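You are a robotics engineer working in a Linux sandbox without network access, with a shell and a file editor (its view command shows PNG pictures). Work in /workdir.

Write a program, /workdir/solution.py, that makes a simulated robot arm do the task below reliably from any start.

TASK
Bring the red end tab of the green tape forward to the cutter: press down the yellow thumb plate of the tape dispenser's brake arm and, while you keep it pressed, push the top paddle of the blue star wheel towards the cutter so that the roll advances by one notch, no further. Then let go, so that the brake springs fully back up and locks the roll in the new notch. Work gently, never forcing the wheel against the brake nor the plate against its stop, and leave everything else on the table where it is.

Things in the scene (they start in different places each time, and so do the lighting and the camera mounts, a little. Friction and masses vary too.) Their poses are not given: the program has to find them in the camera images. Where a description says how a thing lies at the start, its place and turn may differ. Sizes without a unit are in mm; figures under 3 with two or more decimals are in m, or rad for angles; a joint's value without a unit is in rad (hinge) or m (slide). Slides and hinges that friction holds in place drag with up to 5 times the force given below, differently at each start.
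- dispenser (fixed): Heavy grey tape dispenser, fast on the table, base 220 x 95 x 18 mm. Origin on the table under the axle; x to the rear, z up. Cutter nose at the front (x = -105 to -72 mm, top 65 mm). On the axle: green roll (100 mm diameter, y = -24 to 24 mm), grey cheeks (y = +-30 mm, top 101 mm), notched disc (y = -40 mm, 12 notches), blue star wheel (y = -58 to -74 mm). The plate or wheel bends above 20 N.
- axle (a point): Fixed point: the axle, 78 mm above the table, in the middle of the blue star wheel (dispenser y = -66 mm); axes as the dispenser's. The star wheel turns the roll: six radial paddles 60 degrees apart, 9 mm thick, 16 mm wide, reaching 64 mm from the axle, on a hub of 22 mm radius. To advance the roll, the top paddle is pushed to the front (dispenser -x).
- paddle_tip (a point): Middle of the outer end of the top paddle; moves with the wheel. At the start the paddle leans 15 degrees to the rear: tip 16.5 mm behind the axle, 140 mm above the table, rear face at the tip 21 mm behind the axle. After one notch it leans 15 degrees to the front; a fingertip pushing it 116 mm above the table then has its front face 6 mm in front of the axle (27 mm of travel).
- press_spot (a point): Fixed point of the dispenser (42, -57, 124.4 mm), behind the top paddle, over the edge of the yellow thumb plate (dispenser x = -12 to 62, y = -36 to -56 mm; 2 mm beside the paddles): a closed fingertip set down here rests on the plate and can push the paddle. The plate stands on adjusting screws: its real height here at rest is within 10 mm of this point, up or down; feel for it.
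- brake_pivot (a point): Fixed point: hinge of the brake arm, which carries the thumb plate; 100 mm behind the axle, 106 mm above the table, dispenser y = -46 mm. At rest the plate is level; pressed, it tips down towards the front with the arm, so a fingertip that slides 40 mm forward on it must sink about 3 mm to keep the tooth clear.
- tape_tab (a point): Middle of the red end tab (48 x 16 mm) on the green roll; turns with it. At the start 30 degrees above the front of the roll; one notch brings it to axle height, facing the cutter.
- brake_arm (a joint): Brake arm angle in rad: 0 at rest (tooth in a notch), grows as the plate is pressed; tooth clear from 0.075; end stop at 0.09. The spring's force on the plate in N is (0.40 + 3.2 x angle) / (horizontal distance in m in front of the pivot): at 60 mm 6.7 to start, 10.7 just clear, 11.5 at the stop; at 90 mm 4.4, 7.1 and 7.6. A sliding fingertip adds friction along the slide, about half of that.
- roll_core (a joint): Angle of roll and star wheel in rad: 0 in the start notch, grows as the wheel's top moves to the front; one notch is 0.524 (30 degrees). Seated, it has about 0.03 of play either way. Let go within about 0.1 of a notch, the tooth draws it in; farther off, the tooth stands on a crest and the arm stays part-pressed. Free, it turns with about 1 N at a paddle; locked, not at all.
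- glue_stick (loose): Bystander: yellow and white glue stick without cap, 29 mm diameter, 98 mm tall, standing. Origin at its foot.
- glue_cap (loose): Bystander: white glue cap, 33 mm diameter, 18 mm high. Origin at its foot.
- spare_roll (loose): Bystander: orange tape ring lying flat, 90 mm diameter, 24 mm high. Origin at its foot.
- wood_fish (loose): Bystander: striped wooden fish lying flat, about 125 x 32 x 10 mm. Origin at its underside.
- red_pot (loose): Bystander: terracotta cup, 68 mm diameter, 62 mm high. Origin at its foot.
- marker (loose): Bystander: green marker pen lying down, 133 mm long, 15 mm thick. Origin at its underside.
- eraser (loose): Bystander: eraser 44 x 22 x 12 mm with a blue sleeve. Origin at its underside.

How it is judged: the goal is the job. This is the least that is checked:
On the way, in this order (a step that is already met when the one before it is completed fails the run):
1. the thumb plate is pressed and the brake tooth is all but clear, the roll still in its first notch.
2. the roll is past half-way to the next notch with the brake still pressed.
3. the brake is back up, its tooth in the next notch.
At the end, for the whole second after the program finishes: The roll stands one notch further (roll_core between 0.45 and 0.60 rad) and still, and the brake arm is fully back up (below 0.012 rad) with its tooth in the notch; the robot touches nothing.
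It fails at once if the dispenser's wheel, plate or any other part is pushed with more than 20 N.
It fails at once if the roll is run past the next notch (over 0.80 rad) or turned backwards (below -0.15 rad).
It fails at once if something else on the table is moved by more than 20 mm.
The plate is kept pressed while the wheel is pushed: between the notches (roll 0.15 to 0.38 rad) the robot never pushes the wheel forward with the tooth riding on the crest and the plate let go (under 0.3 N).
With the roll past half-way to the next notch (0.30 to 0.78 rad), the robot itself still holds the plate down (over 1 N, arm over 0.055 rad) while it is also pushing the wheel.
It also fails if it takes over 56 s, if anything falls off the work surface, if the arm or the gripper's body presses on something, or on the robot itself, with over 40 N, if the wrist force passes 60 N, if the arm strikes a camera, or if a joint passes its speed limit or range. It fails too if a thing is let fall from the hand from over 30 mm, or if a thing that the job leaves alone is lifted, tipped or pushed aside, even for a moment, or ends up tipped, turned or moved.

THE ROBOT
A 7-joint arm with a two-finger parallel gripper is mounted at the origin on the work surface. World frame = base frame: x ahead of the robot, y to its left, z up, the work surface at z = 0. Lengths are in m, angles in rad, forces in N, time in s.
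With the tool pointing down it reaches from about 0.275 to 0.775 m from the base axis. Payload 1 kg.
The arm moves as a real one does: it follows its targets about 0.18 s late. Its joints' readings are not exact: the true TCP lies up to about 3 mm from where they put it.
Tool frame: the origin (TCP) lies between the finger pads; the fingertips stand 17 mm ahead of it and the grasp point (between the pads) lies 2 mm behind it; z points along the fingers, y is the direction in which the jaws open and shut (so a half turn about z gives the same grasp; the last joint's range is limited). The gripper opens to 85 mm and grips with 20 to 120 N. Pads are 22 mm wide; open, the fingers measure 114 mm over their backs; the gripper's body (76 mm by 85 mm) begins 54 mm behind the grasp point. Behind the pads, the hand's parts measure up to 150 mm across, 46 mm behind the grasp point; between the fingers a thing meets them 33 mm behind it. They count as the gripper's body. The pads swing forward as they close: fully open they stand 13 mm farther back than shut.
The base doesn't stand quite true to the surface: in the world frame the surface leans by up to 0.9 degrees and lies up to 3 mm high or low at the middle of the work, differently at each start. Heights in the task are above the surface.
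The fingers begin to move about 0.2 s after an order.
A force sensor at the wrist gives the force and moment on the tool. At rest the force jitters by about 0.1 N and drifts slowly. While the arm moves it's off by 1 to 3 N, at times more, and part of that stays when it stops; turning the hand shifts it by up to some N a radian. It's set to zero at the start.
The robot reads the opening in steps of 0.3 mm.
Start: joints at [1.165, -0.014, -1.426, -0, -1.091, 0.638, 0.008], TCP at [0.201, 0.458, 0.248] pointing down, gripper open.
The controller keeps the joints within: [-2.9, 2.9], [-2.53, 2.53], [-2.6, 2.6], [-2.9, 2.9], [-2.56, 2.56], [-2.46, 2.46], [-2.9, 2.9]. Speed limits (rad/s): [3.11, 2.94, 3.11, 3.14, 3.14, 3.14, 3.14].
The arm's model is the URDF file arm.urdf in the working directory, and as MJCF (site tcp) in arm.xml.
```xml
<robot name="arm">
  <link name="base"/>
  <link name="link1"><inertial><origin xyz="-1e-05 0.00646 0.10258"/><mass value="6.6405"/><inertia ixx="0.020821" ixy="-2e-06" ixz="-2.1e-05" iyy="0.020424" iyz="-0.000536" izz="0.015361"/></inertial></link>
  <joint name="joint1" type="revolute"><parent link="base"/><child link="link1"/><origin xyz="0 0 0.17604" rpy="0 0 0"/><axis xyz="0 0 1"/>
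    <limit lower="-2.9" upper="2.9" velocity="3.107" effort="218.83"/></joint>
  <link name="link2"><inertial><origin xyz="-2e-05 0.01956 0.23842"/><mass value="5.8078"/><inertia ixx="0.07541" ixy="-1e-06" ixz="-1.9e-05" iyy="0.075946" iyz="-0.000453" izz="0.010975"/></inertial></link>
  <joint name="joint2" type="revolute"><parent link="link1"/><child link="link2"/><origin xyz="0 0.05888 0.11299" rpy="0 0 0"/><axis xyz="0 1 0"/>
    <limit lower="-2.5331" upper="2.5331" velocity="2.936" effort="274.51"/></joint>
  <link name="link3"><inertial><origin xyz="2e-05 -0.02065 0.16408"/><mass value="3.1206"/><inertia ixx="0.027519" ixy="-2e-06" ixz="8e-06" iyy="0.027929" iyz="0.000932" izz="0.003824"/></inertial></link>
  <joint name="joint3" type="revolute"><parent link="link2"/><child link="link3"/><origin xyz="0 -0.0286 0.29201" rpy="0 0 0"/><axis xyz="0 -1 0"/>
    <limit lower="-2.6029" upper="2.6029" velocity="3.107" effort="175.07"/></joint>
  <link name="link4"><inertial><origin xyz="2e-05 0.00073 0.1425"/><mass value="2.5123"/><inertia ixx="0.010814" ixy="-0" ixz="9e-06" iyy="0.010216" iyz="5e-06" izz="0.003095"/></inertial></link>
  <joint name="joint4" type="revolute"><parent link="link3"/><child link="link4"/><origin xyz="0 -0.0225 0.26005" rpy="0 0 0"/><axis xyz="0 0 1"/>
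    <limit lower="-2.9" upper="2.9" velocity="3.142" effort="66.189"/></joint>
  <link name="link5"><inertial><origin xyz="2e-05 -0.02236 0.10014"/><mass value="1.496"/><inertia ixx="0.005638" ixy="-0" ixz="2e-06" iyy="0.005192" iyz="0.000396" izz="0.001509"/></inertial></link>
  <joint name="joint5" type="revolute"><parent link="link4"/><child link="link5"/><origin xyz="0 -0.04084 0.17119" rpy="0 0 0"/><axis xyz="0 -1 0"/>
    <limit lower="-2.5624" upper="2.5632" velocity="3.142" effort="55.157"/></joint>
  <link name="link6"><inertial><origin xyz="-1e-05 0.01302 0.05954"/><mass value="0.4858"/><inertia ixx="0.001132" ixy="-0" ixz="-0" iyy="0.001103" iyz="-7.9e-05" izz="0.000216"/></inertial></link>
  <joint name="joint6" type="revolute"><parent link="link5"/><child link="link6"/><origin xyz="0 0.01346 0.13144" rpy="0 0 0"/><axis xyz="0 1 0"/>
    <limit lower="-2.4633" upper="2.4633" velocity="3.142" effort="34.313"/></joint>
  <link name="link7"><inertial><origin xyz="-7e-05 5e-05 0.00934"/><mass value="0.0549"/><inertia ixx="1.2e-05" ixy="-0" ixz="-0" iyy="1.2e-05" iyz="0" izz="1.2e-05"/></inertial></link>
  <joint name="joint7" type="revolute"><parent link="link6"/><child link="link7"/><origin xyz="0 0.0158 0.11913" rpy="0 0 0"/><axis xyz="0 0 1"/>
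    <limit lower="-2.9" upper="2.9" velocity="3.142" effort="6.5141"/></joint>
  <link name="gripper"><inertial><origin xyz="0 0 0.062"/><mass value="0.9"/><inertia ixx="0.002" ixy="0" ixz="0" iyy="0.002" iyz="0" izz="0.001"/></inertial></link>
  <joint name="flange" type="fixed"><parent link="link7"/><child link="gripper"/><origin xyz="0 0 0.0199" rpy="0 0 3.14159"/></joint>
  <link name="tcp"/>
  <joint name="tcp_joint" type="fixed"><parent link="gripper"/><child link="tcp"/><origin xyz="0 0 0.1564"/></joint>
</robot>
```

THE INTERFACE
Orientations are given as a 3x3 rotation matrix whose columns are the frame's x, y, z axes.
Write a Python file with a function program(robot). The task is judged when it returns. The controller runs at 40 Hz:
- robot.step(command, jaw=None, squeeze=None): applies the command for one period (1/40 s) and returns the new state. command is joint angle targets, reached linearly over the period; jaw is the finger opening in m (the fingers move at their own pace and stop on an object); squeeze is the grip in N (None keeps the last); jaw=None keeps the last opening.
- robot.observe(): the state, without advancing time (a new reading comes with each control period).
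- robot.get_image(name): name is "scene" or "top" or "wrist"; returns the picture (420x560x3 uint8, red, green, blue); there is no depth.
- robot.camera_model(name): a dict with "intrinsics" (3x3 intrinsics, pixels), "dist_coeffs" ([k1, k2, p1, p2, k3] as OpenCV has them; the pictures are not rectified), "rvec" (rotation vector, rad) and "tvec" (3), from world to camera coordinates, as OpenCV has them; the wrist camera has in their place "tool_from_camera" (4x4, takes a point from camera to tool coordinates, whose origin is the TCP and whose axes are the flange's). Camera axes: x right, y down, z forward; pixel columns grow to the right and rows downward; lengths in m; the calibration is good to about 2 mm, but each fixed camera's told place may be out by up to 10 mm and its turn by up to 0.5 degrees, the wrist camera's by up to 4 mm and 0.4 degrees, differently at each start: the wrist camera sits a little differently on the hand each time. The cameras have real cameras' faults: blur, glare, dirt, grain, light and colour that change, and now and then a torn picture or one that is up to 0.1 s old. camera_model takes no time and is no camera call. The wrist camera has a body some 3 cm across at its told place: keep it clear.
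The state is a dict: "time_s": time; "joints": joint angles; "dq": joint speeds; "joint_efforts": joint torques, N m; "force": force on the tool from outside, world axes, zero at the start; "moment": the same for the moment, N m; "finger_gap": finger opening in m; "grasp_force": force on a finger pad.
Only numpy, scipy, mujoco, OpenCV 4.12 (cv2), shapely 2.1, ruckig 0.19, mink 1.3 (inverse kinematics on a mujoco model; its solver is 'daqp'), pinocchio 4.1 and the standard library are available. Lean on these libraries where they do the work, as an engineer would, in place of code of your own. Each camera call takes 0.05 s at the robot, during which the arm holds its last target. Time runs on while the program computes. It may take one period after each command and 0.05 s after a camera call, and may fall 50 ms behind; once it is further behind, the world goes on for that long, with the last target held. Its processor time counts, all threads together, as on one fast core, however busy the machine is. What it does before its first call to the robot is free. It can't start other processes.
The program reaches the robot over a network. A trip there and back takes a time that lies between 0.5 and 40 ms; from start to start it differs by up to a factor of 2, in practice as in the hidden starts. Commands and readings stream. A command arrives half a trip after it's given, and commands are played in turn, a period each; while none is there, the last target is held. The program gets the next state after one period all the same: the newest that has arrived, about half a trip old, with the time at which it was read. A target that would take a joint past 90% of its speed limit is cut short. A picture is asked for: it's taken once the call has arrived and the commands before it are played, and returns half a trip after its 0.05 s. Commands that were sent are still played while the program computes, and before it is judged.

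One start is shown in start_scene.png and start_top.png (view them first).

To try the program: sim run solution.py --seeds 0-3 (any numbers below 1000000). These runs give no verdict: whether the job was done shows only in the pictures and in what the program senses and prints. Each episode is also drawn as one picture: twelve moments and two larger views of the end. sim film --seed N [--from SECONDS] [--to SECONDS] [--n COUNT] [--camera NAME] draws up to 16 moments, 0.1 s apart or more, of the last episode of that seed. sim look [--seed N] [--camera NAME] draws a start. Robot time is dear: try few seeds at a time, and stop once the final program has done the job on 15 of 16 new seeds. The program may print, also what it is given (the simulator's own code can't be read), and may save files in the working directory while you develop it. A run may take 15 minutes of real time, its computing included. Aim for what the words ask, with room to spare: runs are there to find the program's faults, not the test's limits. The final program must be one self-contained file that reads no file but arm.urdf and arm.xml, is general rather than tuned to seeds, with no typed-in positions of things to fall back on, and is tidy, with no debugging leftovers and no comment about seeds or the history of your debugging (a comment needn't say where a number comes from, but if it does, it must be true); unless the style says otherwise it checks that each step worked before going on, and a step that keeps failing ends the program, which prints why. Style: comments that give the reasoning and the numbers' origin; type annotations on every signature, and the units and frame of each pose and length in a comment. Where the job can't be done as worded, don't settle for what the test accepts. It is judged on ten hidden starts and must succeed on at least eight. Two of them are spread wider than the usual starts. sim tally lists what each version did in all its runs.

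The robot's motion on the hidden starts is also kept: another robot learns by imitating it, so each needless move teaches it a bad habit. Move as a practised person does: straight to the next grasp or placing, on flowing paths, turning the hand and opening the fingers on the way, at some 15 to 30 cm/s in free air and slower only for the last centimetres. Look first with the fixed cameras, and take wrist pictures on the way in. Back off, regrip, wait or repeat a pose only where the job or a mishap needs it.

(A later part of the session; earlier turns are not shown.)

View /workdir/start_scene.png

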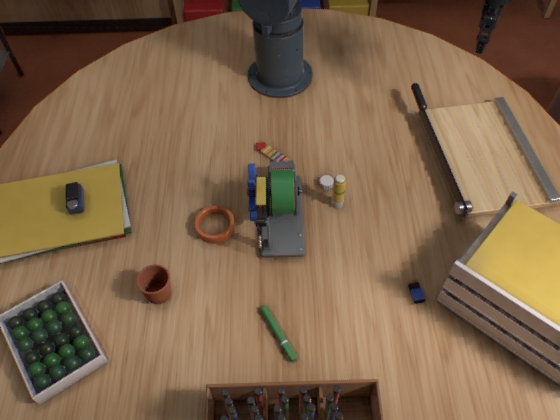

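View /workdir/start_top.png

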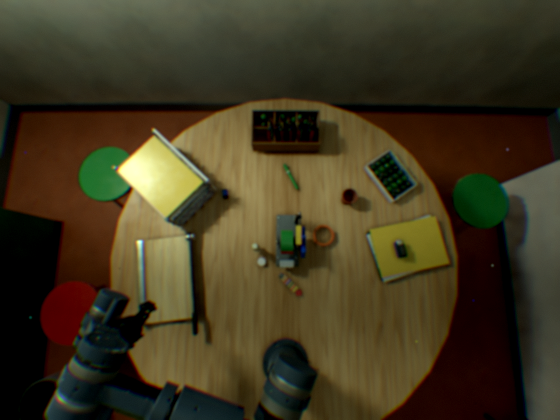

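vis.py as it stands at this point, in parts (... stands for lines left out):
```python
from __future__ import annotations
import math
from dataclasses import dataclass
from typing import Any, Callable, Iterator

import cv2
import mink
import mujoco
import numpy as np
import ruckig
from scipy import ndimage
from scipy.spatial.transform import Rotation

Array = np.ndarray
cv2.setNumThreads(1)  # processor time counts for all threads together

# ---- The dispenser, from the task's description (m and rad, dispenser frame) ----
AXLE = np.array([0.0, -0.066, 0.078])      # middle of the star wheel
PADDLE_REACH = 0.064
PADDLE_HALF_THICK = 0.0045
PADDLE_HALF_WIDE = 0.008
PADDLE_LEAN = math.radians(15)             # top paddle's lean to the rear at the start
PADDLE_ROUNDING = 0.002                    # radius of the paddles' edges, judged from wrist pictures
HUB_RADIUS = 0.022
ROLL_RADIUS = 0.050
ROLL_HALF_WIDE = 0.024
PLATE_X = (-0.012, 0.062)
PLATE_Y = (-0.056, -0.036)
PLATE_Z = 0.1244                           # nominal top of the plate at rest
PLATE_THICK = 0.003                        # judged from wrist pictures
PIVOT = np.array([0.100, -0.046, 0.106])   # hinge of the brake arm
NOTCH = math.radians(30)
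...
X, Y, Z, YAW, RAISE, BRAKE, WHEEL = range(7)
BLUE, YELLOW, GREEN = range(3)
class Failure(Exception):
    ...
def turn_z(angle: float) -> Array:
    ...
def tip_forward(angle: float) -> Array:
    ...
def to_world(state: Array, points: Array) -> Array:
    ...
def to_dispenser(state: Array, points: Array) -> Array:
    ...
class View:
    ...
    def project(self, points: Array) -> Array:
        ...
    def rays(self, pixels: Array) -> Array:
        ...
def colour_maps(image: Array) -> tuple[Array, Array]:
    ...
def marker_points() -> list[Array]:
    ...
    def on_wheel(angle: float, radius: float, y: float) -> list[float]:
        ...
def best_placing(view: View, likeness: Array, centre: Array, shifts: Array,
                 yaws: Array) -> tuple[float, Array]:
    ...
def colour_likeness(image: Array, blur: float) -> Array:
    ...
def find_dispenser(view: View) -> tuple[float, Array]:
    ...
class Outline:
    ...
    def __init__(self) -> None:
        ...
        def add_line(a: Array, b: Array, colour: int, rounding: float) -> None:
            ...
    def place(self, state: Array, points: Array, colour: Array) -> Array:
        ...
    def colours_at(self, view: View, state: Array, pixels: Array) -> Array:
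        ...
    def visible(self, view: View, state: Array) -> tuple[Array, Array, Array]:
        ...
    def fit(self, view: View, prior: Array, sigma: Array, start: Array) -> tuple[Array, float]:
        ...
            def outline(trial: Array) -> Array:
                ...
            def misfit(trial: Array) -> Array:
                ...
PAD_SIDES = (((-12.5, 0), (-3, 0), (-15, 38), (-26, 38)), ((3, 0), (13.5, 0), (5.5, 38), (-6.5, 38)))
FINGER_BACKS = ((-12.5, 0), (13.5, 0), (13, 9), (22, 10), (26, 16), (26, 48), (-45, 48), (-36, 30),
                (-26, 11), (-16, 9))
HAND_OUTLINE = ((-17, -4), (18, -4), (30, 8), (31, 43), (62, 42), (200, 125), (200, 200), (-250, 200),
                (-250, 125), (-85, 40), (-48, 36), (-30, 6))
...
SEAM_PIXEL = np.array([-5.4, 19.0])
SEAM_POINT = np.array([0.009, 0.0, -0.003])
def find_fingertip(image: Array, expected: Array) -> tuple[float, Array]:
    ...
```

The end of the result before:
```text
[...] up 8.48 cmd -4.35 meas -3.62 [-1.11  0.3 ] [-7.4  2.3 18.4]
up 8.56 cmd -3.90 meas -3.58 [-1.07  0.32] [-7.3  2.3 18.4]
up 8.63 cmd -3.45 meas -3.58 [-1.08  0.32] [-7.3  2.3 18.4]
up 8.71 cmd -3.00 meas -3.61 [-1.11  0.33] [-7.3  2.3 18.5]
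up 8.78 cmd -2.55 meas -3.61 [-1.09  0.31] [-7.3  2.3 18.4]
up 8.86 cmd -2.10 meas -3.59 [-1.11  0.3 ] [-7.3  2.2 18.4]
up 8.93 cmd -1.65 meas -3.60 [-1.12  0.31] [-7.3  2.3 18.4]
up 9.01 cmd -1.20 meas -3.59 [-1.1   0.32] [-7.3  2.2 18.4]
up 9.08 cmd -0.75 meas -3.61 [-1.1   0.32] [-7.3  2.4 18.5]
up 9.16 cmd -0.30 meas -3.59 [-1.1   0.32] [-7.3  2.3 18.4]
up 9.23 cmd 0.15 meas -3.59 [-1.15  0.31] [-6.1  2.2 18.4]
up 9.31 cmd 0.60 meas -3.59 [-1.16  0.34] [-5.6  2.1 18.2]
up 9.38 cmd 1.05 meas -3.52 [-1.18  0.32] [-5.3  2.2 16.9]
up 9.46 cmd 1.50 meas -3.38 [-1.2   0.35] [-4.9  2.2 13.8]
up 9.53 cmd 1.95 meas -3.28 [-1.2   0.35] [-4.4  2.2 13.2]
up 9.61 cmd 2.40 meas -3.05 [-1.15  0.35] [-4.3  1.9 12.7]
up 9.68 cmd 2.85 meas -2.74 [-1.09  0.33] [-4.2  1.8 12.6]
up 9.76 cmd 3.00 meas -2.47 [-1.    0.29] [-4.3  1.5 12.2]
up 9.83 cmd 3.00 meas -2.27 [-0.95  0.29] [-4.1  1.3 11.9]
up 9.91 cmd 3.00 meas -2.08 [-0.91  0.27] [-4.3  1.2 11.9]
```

```bash
cd /workdir; cat > t3.py <<'E'
exec(open('core.py').read())
import glob
np.set_printoptions(precision=2,suppress=True,linewidth=200)
A=Arm()
o=pickle.load(open(sorted(glob.glob('d/press_*'))[0],'rb')); L=o['log']; s=o['s']
q=L[0][3]['joints']
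Q=[];
for i,(t,p,m,st) in enumerate(L):
    T=A.fk(st['joints'])
    if i<112: q=st['joints']; Q.append(q); continue
    q=A.ik(p,down(s[3]-np.pi/2) if t else T[:3,:3],q,3); Q.append(q)
    A.d.qpos[:]=st['joints']; A.d.qvel[:]=0; mujoco.mj_forward(A.m,A.d); J=np.zeros((3,7)); mujoco.mj_jacSite(A.m,A.d,J,None,0)
    ix=[0,1,2,4,5]
    if i%4==0 and t: print(t,'%.2f'%st['time_s'],'err',((q-st['joints'])*1e3)[ix],'dq',(st['dq']*1e3)[ix].round(0),'tau-g',(st['joint_efforts']-A.d.qfrc_bias)[ix],'ext',(J.T@(st['force']-o['F0']))[ix])
print(J)
try:
    import matplotlib; print('mpl')
except Exception as e: print(e)
E
python3 t3.py
```

```text
down 3.33 err [-0.29  0.7  -0.52  0.21 -0.95] dq [-2.  3.  3.  2.  0.] tau-g [-7.73 16.59  9.4   1.91  1.33] ext [ 0.01  0.14 -0.05  0.07 -0.07]
down 3.42 err [-0.12  0.31 -7.53  0.99 -6.77] dq [-1.  1. -1.  3.  1.] tau-g [-7.73 16.53  5.13  1.94  0.85] ext [ 0.02  0.21 -0.15  0.01 -0.03]
down 3.52 err [ -0.02   0.15 -22.08   2.65 -18.95] dq [-1. -2. -4. 11. -4.] tau-g [ -7.73  16.58 -13.61   1.95  -1.62] ext [-0.    0.05  0.01  0.06 -0.05]
down 3.62 err [  0.11   0.56 -36.8    4.41 -27.55] dq [  -1.   -0. -131.   24. -134.] tau-g [ -7.63  17.03 -20.87   1.64  -1.33] ext [-0.12 -0.24  0.37  0.24 -0.16]
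down 3.73 err [  0.25   1.96 -41.81   6.68 -33.25] dq [  -2.   -0. -231.   31. -168.] tau-g [ -7.3   19.64 -15.12   1.9   -1.45] ext [ 0.29 -0.29  0.39  0.22 -0.14]
down 3.83 err [  0.33   3.45 -40.41   8.27 -34.86] dq [   3.   15. -248.   45. -195.] tau-g [ -6.8   18.39 -11.09   1.98  -1.41] ext [ 0.19  0.14  0.06  0.22 -0.18]
down 3.92 err [  0.44   4.06 -34.98   8.4  -31.78] dq [   0.   23. -232.   52. -193.] tau-g [-6.17 17.23 -9.03  1.99 -1.35] ext [ 0.31 -0.27  0.42  0.27 -0.18]
down 4.03 err [  0.55   3.72 -26.17   7.02 -24.75] dq [   6.   26. -190.   49. -166.] tau-g [-5.46 16.28 -7.24  1.97 -1.28] ext [-0.11  0.15  0.02  0.18 -0.15]
down 4.12 err [  0.56   2.45 -15.57   4.58 -15.6 ] dq [   1.   21. -134.   35. -117.] tau-g [-4.72 15.22 -5.78  1.97 -1.25] ext [ 0.06  0.26 -0.1   0.14 -0.13]
down 4.22 err [ 0.57  0.96 -6.49  2.02 -7.38] dq [ -1.  11. -66.  20. -68.] tau-g [-3.99 14.71 -5.57  1.96 -1.24] ext [ 0.1   0.21 -0.04  0.16 -0.15]
down 4.33 err [ 0.57  0.23 -2.23  0.58 -2.89] dq [  0.   2. -22.  12. -30.] tau-g [-3.29 15.43 -7.33  1.94 -1.26] ext [-0.01  0.33 -0.25  0.01 -0.04]
down 4.42 err [ 0.6   0.21 -1.31 -0.04 -1.19] dq [ -3.   1.  -3.   4. -11.] tau-g [-2.58 16.02 -9.44  1.89 -1.28] ext [ 0.03  0.06 -0.05 -0.   -0.  ]
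down 4.53 err [ 0.56  0.21 -1.   -0.21 -0.55] dq [ 1. -2. -6.  0. -4.] tau-g [-1.88 16.12 -9.96  1.88 -1.29] ext [-0.04 -0.07  0.06  0.02 -0.01]
press 4.62 err [ 0.58  0.41 -0.99 -0.07 -0.71] dq [ 2. -3. -4. -2. -2.] tau-g [-1.16 16.34 -9.77  1.91 -1.31] ext [ 0.05  0.02 -0.03 -0.03  0.02]
press 4.72 err [ 0.58  0.82 -1.32  0.24 -1.25] dq [-1.  1. -5.  5. -4.] tau-g [ -0.45  17.55 -10.01   1.91  -1.31] ext [ 0.09  0.11 -0.09 -0.01 -0.  ]
press 4.83 err [ 0.56  1.23 -1.4   0.36 -1.44] dq [-0.  2. -7.  1. -7.] tau-g [ 0.27 19.37 -9.94  1.9  -1.31] ext [ 0.16  0.04 -0.06 -0.03  0.02]
press 4.92 err [ 0.58  1.   -1.35  0.4  -1.58] dq [ 1.  8. -9.  5. -7.] tau-g [ 0.98 16.88 -9.89  1.9  -1.3 ] ext [ 0.09  0.21 -0.13  0.04 -0.05]
press 5.03 err [ 0.56  0.67 -1.24  0.43 -1.6 ] dq [ 2.  5. -9.  4. -9.] tau-g [ 1.69 16.46 -9.71  1.91 -1.3 ] ext [ 0.04  0.2  -0.09  0.09 -0.09]
press 5.12 err [ 0.55  0.63 -1.23  0.43 -1.6 ] dq [  2.   4.  -5.   5. -11.] tau-g [ 2.4  16.7  -9.76  1.9  -1.3 ] ext [ 0.06  0.06  0.08  0.16 -0.13]
press 5.22 err [ 0.58  0.67 -1.22  0.41 -1.6 ] dq [-3.  3. -8.  8. -6.] tau-g [ 3.12 16.89 -9.84  1.9  -1.3 ] ext [-0.01  0.15 -0.06  0.08 -0.07]
press 5.33 err [ 0.54  0.74 -1.23  0.41 -1.62] dq [  2.   5. -11.   3.  -5.] tau-g [ 3.84 16.91 -9.84  1.9  -1.31] ext [ 0.08  0.07  0.04  0.13 -0.11]
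press 5.42 err [ 0.56  0.76 -1.28  0.43 -1.59] dq [  0.   4.  -6.   7. -10.] tau-g [ 4.54 16.89 -9.83  1.9  -1.3 ] ext [ 0.09  0.07 -0.01  0.06 -0.05]
press 5.53 err [ 0.58  0.84 -1.32  0.41 -1.75] dq [ 1.  1. -4.  5.  2.] tau-g [  5.26  17.75 -10.52   1.87  -1.44] ext [-0.03 -1.97  1.67  0.17  0.06]
press 5.62 err [ 0.58  1.08 -1.56  0.35 -2.13] dq [ 0.  1. -3.  0. -8.] tau-g [  5.98  19.99 -12.34   2.02  -1.84] ext [-0.13 -3.02  2.33 -0.03  0.31]
press 5.72 err [ 0.59  1.29 -1.61  0.57 -2.16] dq [-1.  1. -5.  2. -2.] tau-g [  5.97  20.95 -12.56   2.28  -1.95] ext [-0.21 -3.92  2.96 -0.14  0.48]
press 5.83 err [ 0.57  1.45 -1.56  0.79 -2.18] dq [-0.  0. -6. -1. -2.] tau-g [  5.98  21.81 -12.46   2.46  -1.99] ext [ 0.02 -3.88  2.88 -0.19  0.51]
press 5.92 err [ 0.62  1.71 -1.53  0.92 -2.25] dq [-1.  2. -6.  4. -2.] tau-g [  5.98  22.64 -12.51   2.46  -2.04] ext [-0.02 -3.93  2.75 -0.41  0.69]
press 6.03 err [ 0.55  1.92 -1.55  0.84 -2.62] dq [-1.  2. -3.  4.  1.] tau-g [  5.97  23.33 -12.53   2.43  -2.25] ext [-0.05 -4.11  2.9  -0.41  0.7 ]
press 6.12 err [ 0.54  1.65 -1.59  0.9  -2.72] dq [-3.  4. -1. -1. -1.] tau-g [  5.97  20.75 -12.67   2.54  -2.3 ] ext [-0.09 -4.34  2.94 -0.58  0.86]
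press 6.22 err [ 0.57  1.52 -1.63  1.1  -2.81] dq [-2.  4. -3. -1. -5.] tau-g [  5.97  21.03 -12.75   2.7   -2.3 ] ext [-0.07 -4.62  3.13 -0.62  0.91]
press 6.33 err [ 0.58  1.51 -1.68  1.28 -2.86] dq [ 1.  2. -5. -2. -2.] tau-g [  5.97  21.44 -12.93   2.85  -2.33] ext [-0.07 -4.84  3.32 -0.59  0.91]
press 6.42 err [ 0.58  1.6  -1.71  1.29 -3.1 ] dq [ 1.  3. -4.  2. -2.] tau-g [  5.97  21.63 -12.96   2.8   -2.46] ext [-0.14 -4.98  3.3  -0.76  1.05]
press 6.53 err [ 0.59  1.62 -1.72  1.22 -3.47] dq [ 0.  3. -3.  3.  2.] tau-g [  5.97  21.73 -13.02   2.75  -2.66] ext [-0.11 -5.11  3.39 -0.77  1.08]
press 6.62 err [ 0.57  1.66 -1.78  1.39 -3.46] dq [-2.  2. -5. -2. -7.] tau-g [  5.97  21.88 -13.03   2.93  -2.61] ext [-0.03 -5.33  3.48 -0.88  1.18]
press 6.72 err [ 0.59  1.7  -1.75  1.61 -3.52] dq [ 2.  3. -6.  0. -3.] tau-g [  5.97  22.01 -13.14   3.09  -2.63] ext [-0.06 -5.48  3.6  -0.87  1.19]
press 6.83 err [ 0.57  1.73 -1.82  1.82 -3.57] dq [-1.  1. -3.  2. -5.] tau-g [  5.97  22.15 -13.25   3.25  -2.66] ext [-0.17 -5.51  3.55 -0.98  1.27]
press 6.92 err [ 0.6   1.78 -1.84  1.7  -3.94] dq [ 0.  2. -3.  1.  0.] tau-g [  5.97  22.29 -13.22   3.1   -2.86] ext [-0.17 -5.68  3.6  -1.08  1.37]
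press 7.03 err [ 0.59  1.8  -1.83  1.72 -4.13] dq [-1.  0. -4.  1. -3.] tau-g [  5.98  22.43 -13.31   3.17  -2.88] ext [-0.3  -5.8   3.54 -1.28  1.53]
press 7.12 err [ 0.6   1.85 -1.86  1.9  -4.18] dq [ 1.  1. -3. -1. -1.] tau-g [  5.98  22.55 -13.32   3.33  -2.93] ext [-0.3  -5.87  3.63 -1.23  1.5 ]
press 7.22 err [ 0.58  1.87 -1.89  2.1  -4.21] dq [-2.  3. -3.  0. -3.] tau-g [  5.97  22.69 -13.44   3.49  -2.95] ext [-0.22 -6.11  3.88 -1.16  1.47]
press 7.33 err [ 0.56  1.96 -1.94  2.09 -4.4 ] dq [-2.  3. -3.  1. -1.] tau-g [  5.97  22.84 -13.46   3.42  -3.09] ext [-0.38 -6.18  3.77 -1.36  1.63]
press 7.42 err [ 0.57  1.94 -1.92  2.06 -4.81] dq [ 1.  2. -5.  4. -4.] tau-g [  5.97  22.93 -13.54   3.37  -3.22] ext [-0.29 -6.3   3.83 -1.42  1.68]
press 7.53 err [ 0.55  1.98 -1.95  2.25 -4.76] dq [-1. -0. -5. -0. -5.] tau-g [  5.97  23.06 -13.54   3.57  -3.19] ext [-0.38 -6.37  3.84 -1.47  1.72]
press 7.62 err [ 0.6   2.06 -1.98  2.45 -4.77] dq [ 1.  3. -4.  2. -2.] tau-g [  5.97  23.2  -13.65   3.72  -3.21] ext [-0.36 -6.55  4.   -1.45  1.73]
press 7.72 err [ 0.59  2.15 -2.15  2.41 -5.05] dq [ 1. -2. -2.  3. -0.] tau-g [  5.97  24.18 -14.36   3.66  -3.37] ext [-0.47 -7.78  4.84 -1.59  1.95]
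hold 7.83 err [ 0.56  2.32 -2.3   2.42 -5.34] dq [ 0. -2. -3. -1. -3.] tau-g [  5.97  25.05 -14.86   3.67  -3.57] ext [-0.49 -8.32  5.25 -1.6   2.01]
hold 7.92 err [ 0.59  2.35 -2.15  2.2  -5.36] dq [ 3. -0. -0.  1. -0.] tau-g [  5.97  25.52 -15.17   3.66  -3.71] ext [-0.57 -8.94  5.74 -1.6   2.07]
hold 8.03 err [ 0.58  2.35 -2.1   2.14 -5.41] dq [-2.  1.  0.  0. -1.] tau-g [  5.98  25.64 -15.37   3.68  -3.77] ext [-0.5  -9.16  5.92 -1.6   2.09]
hold 8.12 err [ 0.6   2.36 -2.11  2.15 -5.36] dq [ 4.  1.  1. -1. -1.] tau-g [  5.97  25.67 -15.42   3.69  -3.78] ext [-0.56 -9.15  5.9  -1.6   2.09]
up 8.28 err [ 0.56  2.24 -1.86  2.03 -5.  ] dq [ 0.  1.  0. -1. -0.] tau-g [  5.98  25.68 -15.35   3.7   -3.73] ext [-0.52 -9.28  5.88 -1.76  2.22]
up 8.38 err [ 0.6   1.79 -1.14  1.61 -4.23] dq [-2.  0.  0.  1. -1.] tau-g [  5.97  24.93 -14.62   3.62  -3.63] ext [-0.6  -9.26  5.85 -1.79  2.25]
up 8.48 err [ 0.6   1.34 -0.38  1.22 -3.41] dq [-2. -1. -0.  1.  3.] tau-g [  5.98  23.45 -13.1    3.4   -3.37] ext [-0.55 -9.23  5.84 -1.77  2.23]
up 8.58 err [ 0.58  0.95  0.39  0.83 -2.65] dq [ 1.  1. -1. -0. -1.] tau-g [  5.97  21.81 -11.32   3.12  -3.04] ext [-0.57 -9.25  5.84 -1.78  2.24]
up 8.68 err [ 0.58  0.52  1.14  0.45 -1.89] dq [ 2. -0. -4.  2. -0.] tau-g [ 5.98 20.14 -9.46  2.81 -2.66] ext [-0.51 -9.22  5.81 -1.8   2.25]
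up 8.78 err [ 0.59  0.08  1.94  0.04 -1.09] dq [ 1. -0. -0. -1.  0.] tau-g [ 5.98 18.46 -7.56  2.5  -2.29] ext [-0.54 -9.27  5.86 -1.78  2.23]
up 8.88 err [ 0.59 -0.35  2.7  -0.36 -0.27] dq [-0.  0. -4. -5.  0.] tau-g [ 5.98 16.79 -5.64  2.18 -1.89] ext [-0.61 -9.22  5.8  -1.8   2.25]
up 8.98 err [ 0.58 -0.76  3.46 -0.79  0.53] dq [-0. -2.  2. -1.  0.] tau-g [ 5.97 15.12 -3.72  1.86 -1.51] ext [-0.59 -9.24  5.85 -1.76  2.22]
up 9.08 err [ 0.57 -1.15  4.26 -1.19  1.3 ] dq [-1.  1.  0.  0.  2.] tau-g [ 5.98 13.46 -1.79  1.54 -1.13] ext [-0.54 -9.24  5.85 -1.77  2.23]
up 9.18 err [ 0.54 -1.6   5.03 -1.58  2.11] dq [ 1. -0.  1. -1.  2.] tau-g [ 5.98 11.81  0.14  1.23 -0.74] ext [-0.59 -9.2   5.81 -1.78  2.23]
up 9.28 err [ 0.55 -2.03  5.78 -2.02  2.61] dq [-1.  1. -1.  2.  2.] tau-g [ 5.97 10.16  2.08  0.92 -0.54] ext [-0.52 -9.36  6.31 -1.29  1.87]
up 9.38 err [ 0.6  -2.38  6.59 -2.44  3.19] dq [ 0.  1. -1. -1.  5.] tau-g [ 5.98  8.53  4.02  0.6  -0.27] ext [-0.45 -9.4   6.62 -0.95  1.62]
up 9.48 err [ 0.55 -2.86  6.92 -2.83  3.42] dq [ 1. -1.  2.  2.  9.] tau-g [ 5.97  6.9   4.17  0.28 -0.22] ext [-0.37 -7.43  4.94 -1.12  1.56]
up 9.58 err [ 0.52 -3.3   7.42 -3.25  3.73] dq [-0.  2.  4.  3.  5.] tau-g [ 5.97  5.28  5.48 -0.03 -0.05] ext [-0.26 -6.57  4.38 -0.97  1.37]
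up 9.68 err [ 0.61 -3.69  7.6  -3.63  3.91] dq [ 1. -1.  8. -2.  8.] tau-g [ 5.98  3.67  5.37 -0.34 -0.  ] ext [-0.24 -6.42  4.28 -0.95  1.34]
up 9.78 err [ 0.56 -4.    7.4  -3.93  3.69] dq [ 0. -1.  7. -3.  6.] tau-g [ 5.97  2.06  5.36 -0.65 -0.  ] ext [-0.22 -6.22  4.11 -0.97  1.33]
up 9.88 err [ 0.57 -4.01  6.75 -3.88  3.06] dq [-4. -1.  6.  1.  4.] tau-g [ 5.98  1.17  5.22 -0.88  0.  ] ext [-0.28 -6.14  4.08 -0.93  1.3 ]
up 9.98 err [ 0.56 -4.03  6.44 -3.93  2.76] dq [1. 1. 2. 1. 3.] tau-g [ 5.97  0.95  5.38 -0.97  0.  ] ext [-0.3  -5.99  3.93 -0.96  1.31]
[[ 0.1  -0.15  0.43  0.07  0.4  -0.29 -0.  ]
 [ 0.56  0.02 -0.07  0.4  -0.07  0.05 -0.  ]
 [-0.   -0.57  0.5  -0.01  0.07  0.    0.  ]]
No module named 'matplotlib'
```

```bash
cd /workdir; sed -i '/^import ruckig$/d; s/^from scipy import ndimage$/from scipy import ndimage\nfrom scipy.interpolate import BPoly/; /^from scipy.spatial.transform/d; s/^from typing import .*/from typing import Any, Callable/' vis.py
cat > rob.py <<'E'


# ---------------------------------------- Moving ----------------------------------------

PERIOD = 0.025        # s, the controller's
LAG = 0.2             # s from giving a target to reading it back: the arm's 0.18 and the network
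TIP_AHEAD = 0.017     # m from the TCP to the fingertips
AIR_SPEED = 0.20      # m/s, mean speed of a long move; its peak is about half as much again
TURN_SPEED = 1.1      # rad/s, mean speed of the hand's turn
# N m/rad: the joints' stiffness in contact, from logged effort against error for joints 2, 3,
# 5 and 6; the others are estimates.
JOINT_STIFFNESS = np.array([3000.0, 3950.0, 2430.0, 800.0, 780.0, 480.0, 200.0])


class Hand:
    """The shut fingertip, pointing down. A place is [x, y, z (m, world), turn of tool x (rad)]."""

    def __init__(self, robot: Any) -> None:
        self.model = mujoco.MjModel.from_xml_path("arm.xml")
        self.data = mujoco.MjData(self.model)
        self.configuration = mink.Configuration(self.model)
        self.reach = mink.FrameTask("tcp", "site", position_cost=1.0, orientation_cost=0.5)
        # Joints 4 and 5 stay as they are: five joints can place a downward finger, and
        # every joint that starts or turns round sticks for some mm of travel.
        self.posture = mink.PostureTask(self.model, cost=[0, 0, 0, 1, 1, 0, 0])
        self.limits = [mink.ConfigurationLimit(self.model)]
        self.robot = robot
        self.read(robot.observe())
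        self.configuration.update(self.joints)
        self.posture.set_target(self.joints)
        self.target = np.append(self.tip, math.atan2(self.pose[1, 0], self.pose[0, 0]))
        self.force_zero = np.zeros(3)

    def read(self, state: dict) -> None:
        """Take in a robot state: tool pose (4x4, world), fingertip (m, world) and Jacobian."""
        self.state, self.joints = state, np.array(state["joints"])
        self.data.qpos[:] = self.joints
        mujoco.mj_kinematics(self.model, self.data)
        mujoco.mj_comPos(self.model, self.data)
        self.pose = np.eye(4)
        self.pose[:3, :3] = self.data.site("tcp").xmat.reshape(3, 3)
        self.pose[:3, 3] = self.data.site("tcp").xpos
        self.tip = self.pose[:3, 3] + TIP_AHEAD * self.pose[:3, 2]
        self.jacobian = np.zeros((3, 7))
        mujoco.mj_jac(self.model, self.data, self.jacobian, None, self.tip, self.model.body("gripper").id)

    @property
    def force(self) -> Array:
        """Force on the finger (N, world) since it was last zeroed."""
        return self.state["force"] - self.force_zero

    def step(self, place: Array, brace: Array | None = None) -> None:
        """Command `place` for one period, braced against the force `brace` (N, world)."""
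        self.target = place.copy()
        rotation = mink.SO3.from_matrix(turn_z(place[3]) @ np.diag([1.0, -1.0, -1.0]))
        self.reach.set_target(mink.SE3.from_rotation_and_translation(rotation, place[:3] + [0, 0, TIP_AHEAD]))
        for _ in range(2):
            change = mink.solve_ik(self.configuration, [self.reach, self.posture], 1.0, "daqp",
                                   damping=1e-6, limits=self.limits)
            self.configuration.integrate_inplace(change, 1.0)
        if np.linalg.norm(self.reach.compute_error(self.configuration)[:3]) > 0.002:
            raise Failure("the dispenser is out of the arm's reach")
        command = self.configuration.q
        if brace is not None:
            command = command - self.jacobian.T @ brace / JOINT_STIFFNESS
        self.read(self.robot.step(command, jaw=0.0))

    def path(self, goal: Array, duration: float, end_velocity: Array | None = None) -> Array:
        """Places, one a period, from the present target to `goal` with least jerk."""
        rest = np.zeros(4)
        ends = [[self.target, rest, rest], [goal, rest if end_velocity is None else end_velocity, rest]]
        count = math.ceil(duration / PERIOD)
        return BPoly.from_derivatives([0.0, count * PERIOD], ends)(PERIOD * np.arange(1, count + 1))

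    def hold(self, duration: float) -> None:
        """Keep the present target for `duration` (s)."""
        for _ in range(round(duration / PERIOD)):
            self.step(self.target)


def ease(share: Array) -> Array:
    """Least-jerk rise from 0 to 1 as `share` goes from 0 to 1."""
    s = np.clip(share, 0.0, 1.0)
    return s ** 3 * (10 - 15 * s + 6 * s * s)


# ---------------------------------------- The job ----------------------------------------

# Fingertip places and lengths, m, dispenser frame.
LANE_Y = -0.057             # the task's press spot: half on the plate, half before the paddle
LOOK_SPOT = np.array([0.072, LANE_Y, 0.195])  # clear of the paddles; the wrist camera sees all parts
LANDING_X = 0.043
FEEL_FROM = 0.008           # the slow approach starts this far over the plate's seen height
FEEL_SPEED = 0.012          # m/s downward
SLANT = 0.6                 # forward travel for each unit of descent
SLIDE_SPEED = 0.018         # m/s
PRESSED = 0.085             # rad
TOUCH_FORCE = 3.5           # N
FINGER_FRONT = ((0.0075, 0.0), (0.0135, 0.010), (0.0135, 0.040))


def pushing_x(wheel: float, tip_z: float) -> float:
    """Fingertip x at which a finger at height `tip_z` holds the wheel at angle `wheel` (rad)."""
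    lean = PADDLE_LEAN - wheel
    top = PADDLE_REACH * math.cos(lean) - PADDLE_HALF_THICK * math.sin(lean)
    ahead, above = np.transpose(FINGER_FRONT)
    heights = np.linspace(tip_z - AXLE[2], top, 60)
    face = heights * math.tan(lean) + PADDLE_HALF_THICK / math.cos(lean)
    return float(np.max(face + np.interp(heights + AXLE[2] - tip_z, above, ahead)))


class Job:
    def __init__(self, robot: Any) -> None:
        self.outline = Outline()
        self.robot = robot
        self.hand = Hand(robot)
        self.camera = robot.camera_model("wrist")
        self.mount = np.array(self.camera["tool_from_camera"])
        self.hidden: Array | None = None
        self.state = np.zeros(7)

    def place(self, point: Array) -> Array:
        turn = self.state[YAW] - math.pi / 2
        return np.append(to_world(self.state, np.asarray(point)), turn)

    def tip(self) -> Array:
        return to_dispenser(self.state, self.hand.tip)

    def force(self) -> Array:
        return self.hand.force @ turn_z(self.state[YAW])

    def survey(self) -> None:
        for name in ("scene", "scene", "top", "top"):
            camera = self.robot.camera_model(name)
            pose = np.eye(4)
            pose[:3, :3] = cv2.Rodrigues(np.array(camera["rvec"]))[0].T
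            pose[:3, 3] = -pose[:3, :3] @ camera["tvec"]
            score, self.state = find_dispenser(
                View(self.robot.get_image(name), camera["intrinsics"], camera["dist_coeffs"], pose))
            if score > 0.7:
                return
        raise Failure("no fixed camera shows the dispenser")

    def travel(self) -> None:
        start, goal = self.hand.target, self.place(LOOK_SPOT)
        across = max(np.linalg.norm((goal - start)[:2]) / AIR_SPEED, abs(goal[3] - start[3]) / TURN_SPEED, 1.2)
        times = np.arange(PERIOD, across + 0.3, PERIOD)
        shares = np.tile(ease(times / across)[:, None], 4)
        shares[:, 2] = ease((times - times[-1]) / 1.2 + 1)
        for share in shares:
            self.hand.step(start + share * (goal - start))

    def wrist_view(self) -> View:
        image = self.robot.get_image("wrist")
        self.hand.read(self.robot.observe())
        return View(image, self.camera["intrinsics"], self.camera["dist_coeffs"],
                    self.hand.pose @ self.mount, self.hidden)

    def locate(self) -> None:
        for _ in range(4):
            view = self.wrist_view()
            told = View(view.image, view.intrinsics, view.distortion, np.array(self.camera["tool_from_camera"]))
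            match, tip = find_fingertip(view.image, told.project(SEAM_POINT) - SEAM_PIXEL)
            ray, sight = told.rays(tip + SEAM_PIXEL)[0], SEAM_POINT - told.pose[:3, 3]
            self.mount[:3, 3] = SEAM_POINT - ray * (sight @ ray)
            view.pose = self.hand.pose @ self.mount
            view.hidden = self.hidden = (HAND_OUTLINE + tip).astype(np.float32)
            _, start = best_placing(view, colour_likeness(view.image, 2.0), self.state,
                                    np.linspace(-0.033, 0.033, 23), self.state[YAW] + np.radians(np.arange(-10, 11, 2)))
            state, quality = self.outline.fit(view, self.state, np.array([0.02, 0.02, 0.005, 0.1, 0.006, 1e-4, 0.02]), start)
            print('locate', match, tip, state, quality, state - self.state)
            if match > 0.4 and quality > 0.6:
                self.state = state
                return
            self.hand.hold(0.1)
        raise Failure("the wrist camera cannot make out the dispenser and the fingertip")

    def inspect(self, brake: float, wheel: float) -> Array:
        prior = self.state.copy()
        prior[BRAKE], prior[WHEEL] = brake, wheel
        state, quality = self.outline.fit(self.wrist_view(), prior, np.array([0.002, 0.002, 0.003, 0.005, 0.001, 0.05, 0.2]), prior)
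        print('inspect', state, quality, 'tip', self.tip())
        return state

    def land(self) -> None:
        hand = self.hand
        plate = PLATE_Z + self.state[RAISE]
        gate = self.place([LANDING_X + SLANT * FEEL_FROM, LANE_Y, plate + FEEL_FROM])
        velocity = np.append(turn_z(self.state[YAW]) @ [-SLANT, 0.0, -1.0], 0.0) * FEEL_SPEED
        forces = []
        for place in hand.path(gate, 1.0, velocity):
            hand.step(place)
            forces.append(hand.state["force"])
        while True:
            hand.step(hand.target + PERIOD * velocity)
            hand.force_zero = np.median(forces[-14:-2], axis=0)
            forces.append(hand.state["force"])
            if hand.force[2] > TOUCH_FORCE:
                break
            if self.tip()[2] < plate - 0.008:
                raise Failure("the finger finds no plate")
        print('touch', self.tip() - [0, 0, plate])
        self.state[Z] += self.tip()[2] - plate

    def stroke(self) -> None:
        hand = self.hand
        plate = PLATE_Z + self.state[RAISE]

        def pressed_z(x: float) -> float:
            return plate - PRESSED * (PIVOT[0] - x)

        end_x = pushing_x(NOTCH - 0.03, pressed_z(0.002))
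        aim = to_dispenser(self.state, hand.target[:3])
        velocity = np.array([-SLANT, 0.0, -1.0]) * FEEL_SPEED
        pending = velocity * LAG
        brace = np.zeros(3)
        sliding = False
        for _ in range(400):
            tip, force = self.tip(), self.force()
            coming = tip + pending
            high = coming[2] - pressed_z(coming[0])
            sliding = sliding or tip[2] - pressed_z(tip[0]) < 0.0005
            left = coming[0] - end_x
            if left < 0.0002 and tip[0] - end_x < 0.0006:
                break
            sink = float(np.clip(5.0 * high, -FEEL_SPEED, FEEL_SPEED))
            over = force[2] - (0.40 + 3.2 * 0.09) / (PIVOT[0] - tip[0]) - 1.5
            if over > 0:
                sink = min(sink, -0.001 * over)
            forward = float(np.clip(5.0 * left, 0.0, SLIDE_SPEED)) if sliding else max(SLANT * sink, 0.005)
            forward = min(forward, -velocity[0] + 0.04 * PERIOD)
            velocity = np.array([-forward, 2.0 * (LANE_Y - coming[1]), -sink - PRESSED * forward])
            aim = aim + PERIOD * velocity
            pending += PERIOD * (velocity - pending / LAG)
            brace += 0.4 * (0.8 * force * [1, 1, 0] - brace)
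            hand.step(self.place(aim), turn_z(self.state[YAW]) @ brace)
            if np.linalg.norm(force) > 17:
                print('too much force')
                break
        print('end', end_x, self.tip())
        self.inspect(PRESSED, NOTCH)

    def let_go(self) -> None:
        goal = self.place(self.tip() + [0.018, 0.0, 0.06])
        for place in self.hand.path(goal, 1.0):
            self.hand.step(place)


def program(robot: Any) -> None:
    job = Job(robot)
    try:
        job.survey()
        job.travel()
        job.locate()
        job.land()
        job.stroke()
        job.let_go()
        job.hand.hold(0.1)
        job.inspect(0.0, NOTCH)
    except Failure as failure:
        print(f"Stopped: {failure}.")
E
cat > dbg.py <<'E'


import pickle, sys
np.set_printoptions(precision=4, suppress=True, linewidth=170)
_prog = program
def program(robot):
    log = dict(steps=[], imgs=[], states=[])
    jobs = []
    init = Job.__init__
    def i2(self, r):
        jobs.append(self); init(self, r)
    Job.__init__ = i2
    def phase():
        f = sys._getframe()
        while f:
            if f.f_code.co_name in ('travel','locate','land','stroke','let_go','slide','press','survey'): return f.f_code.co_name
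            f = f.f_back
        return '-'
    class R:
        def step(s, c, **k):
            st = robot.step(c, **k); j = jobs[0]
            log['steps'].append((phase(), np.array(c), st, j.hand.target.copy(), j.state.copy(), j.hand.force_zero.copy())); return st
        def get_image(s, n):
            im = robot.get_image(n); log['imgs'].append((n, im, robot.observe(), jobs[0].state.copy(), robot.camera_model(n))); return im
        def __getattr__(s, n): return getattr(robot, n)
    try: _prog(R())
    finally:
        log['mount'] = jobs[0].mount; log['hidden'] = jobs[0].hidden
        name = 'd/r_%04d.pkl' % (abs(robot.camera_model('scene')['tvec'][2]) * 1e6 % 1e4)
        print(name); pickle.dump(log, open(name, 'wb'))
E
cat > show.py <<'E'
import sys,pickle
exec(open('vis.py').read()+open('rob.py').read())
np.set_printoptions(precision=1,suppress=True,linewidth=200,floatmode='fixed')
L=pickle.load(open(f'd/r_{sys.argv[1]}.pkl','rb')); k=int(sys.argv[2]) if len(sys.argv)>2 else 3
class R:
    def observe(s): return L['steps'][0][2]
H=Hand(R()); s=L['steps'][-1][4]; z0=L['steps'][-1][5]; pl=PLATE_Z+s[RAISE]
for i,(ph,c,st,tg,_,_) in enumerate(L['steps']):
    H.read(st); t=to_dispenser(s,H.tip); a=to_dispenser(s,tg[:3])
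    if ph=='travel' or i%k or t[2]-pl>.015: continue
    F=(st['force']-z0)@turn_z(s[YAW])
    print('%-6s %.2f'%(ph,st['time_s']),'aim',(a-[0,0,pl])*1e3,'tip',(t-[0,0,pl])*1e3,'th %.3f'%((pl-t[2])/(.1-t[0])),'F',F,'M %.2f'%(F[2]*(.1-t[0])+min(F[0],.5*F[2])*(t[2]-.106)),'dq',(st['dq'][[0,1,2,4,5]]*1e3).astype(int))
E
cat vis.py rob.py dbg.py > dev.py; sim run dev.py --seeds 3-4
```

```text
seed 3: ran (11.58 s, 0.05 s of it while the program computed)
  peaks (forces smoothed over 0.04 s; joint_speed as a share of its limit): {'wrist_N': 15.57, 'joint_speed': 0.27}
  printed:
    locate 0.8045940399169922 [237.625 255.625] [ 0.5285 -0.0363 -0.0032 -0.1416  0.003   0.      0.0155] 0.8823529411764706 [-0.0089  0.0011 -0.0032  0.0155  0.003   0.      0.0155]
    touch [ 0.0445 -0.057   0.0022]
    end 0.0060260203444868704 [ 0.0066 -0.057   0.1194]
    inspect [ 0.5295 -0.0358 -0.0011 -0.1405  0.0041  0.0838  0.5155] 0.627906976744186 tip [ 0.0064 -0.057   0.1193]
    inspect [ 0.5292 -0.0363 -0.0011 -0.1404  0.0037  0.0089  0.5379] 0.8548387096774194 tip [ 0.0244 -0.0575  0.1785]
    d/r_8407.pkl
seed 4: ran (11.43 s)
  peaks (forces smoothed over 0.04 s; joint_speed as a share of its limit): {'wrist_N': 13.31, 'joint_speed': 0.27}
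  printed:
    locate 0.6956344246864319 [238.375 251.125] [ 0.5664 -0.0234 -0.0013 -0.3472  0.0035 -0.     -0.0121] 0.9385964912280702 [ 0.0092  0.0038 -0.0013  0.0368  0.0035 -0.     -0.0121]
    touch [ 0.0456 -0.057   0.0041]
    end 0.005925810285960805 [ 0.0065 -0.057   0.1199]
    inspect [ 0.5675 -0.0234  0.0018 -0.3436  0.0032  0.0905  0.5178] 0.784 tip [ 0.0064 -0.057   0.1199]
    inspect [ 0.5672 -0.0238  0.0015 -0.3475  0.0033 -0.0061  0.5129] 0.9173553719008265 tip [ 0.0244 -0.0569  0.1791]
    d/r_4783.pkl
seed 3 drawn, picture: /workdir/pics/film_10_3.png
seed 4 drawn, picture: /workdir/pics/film_10_4.png
2 run
```

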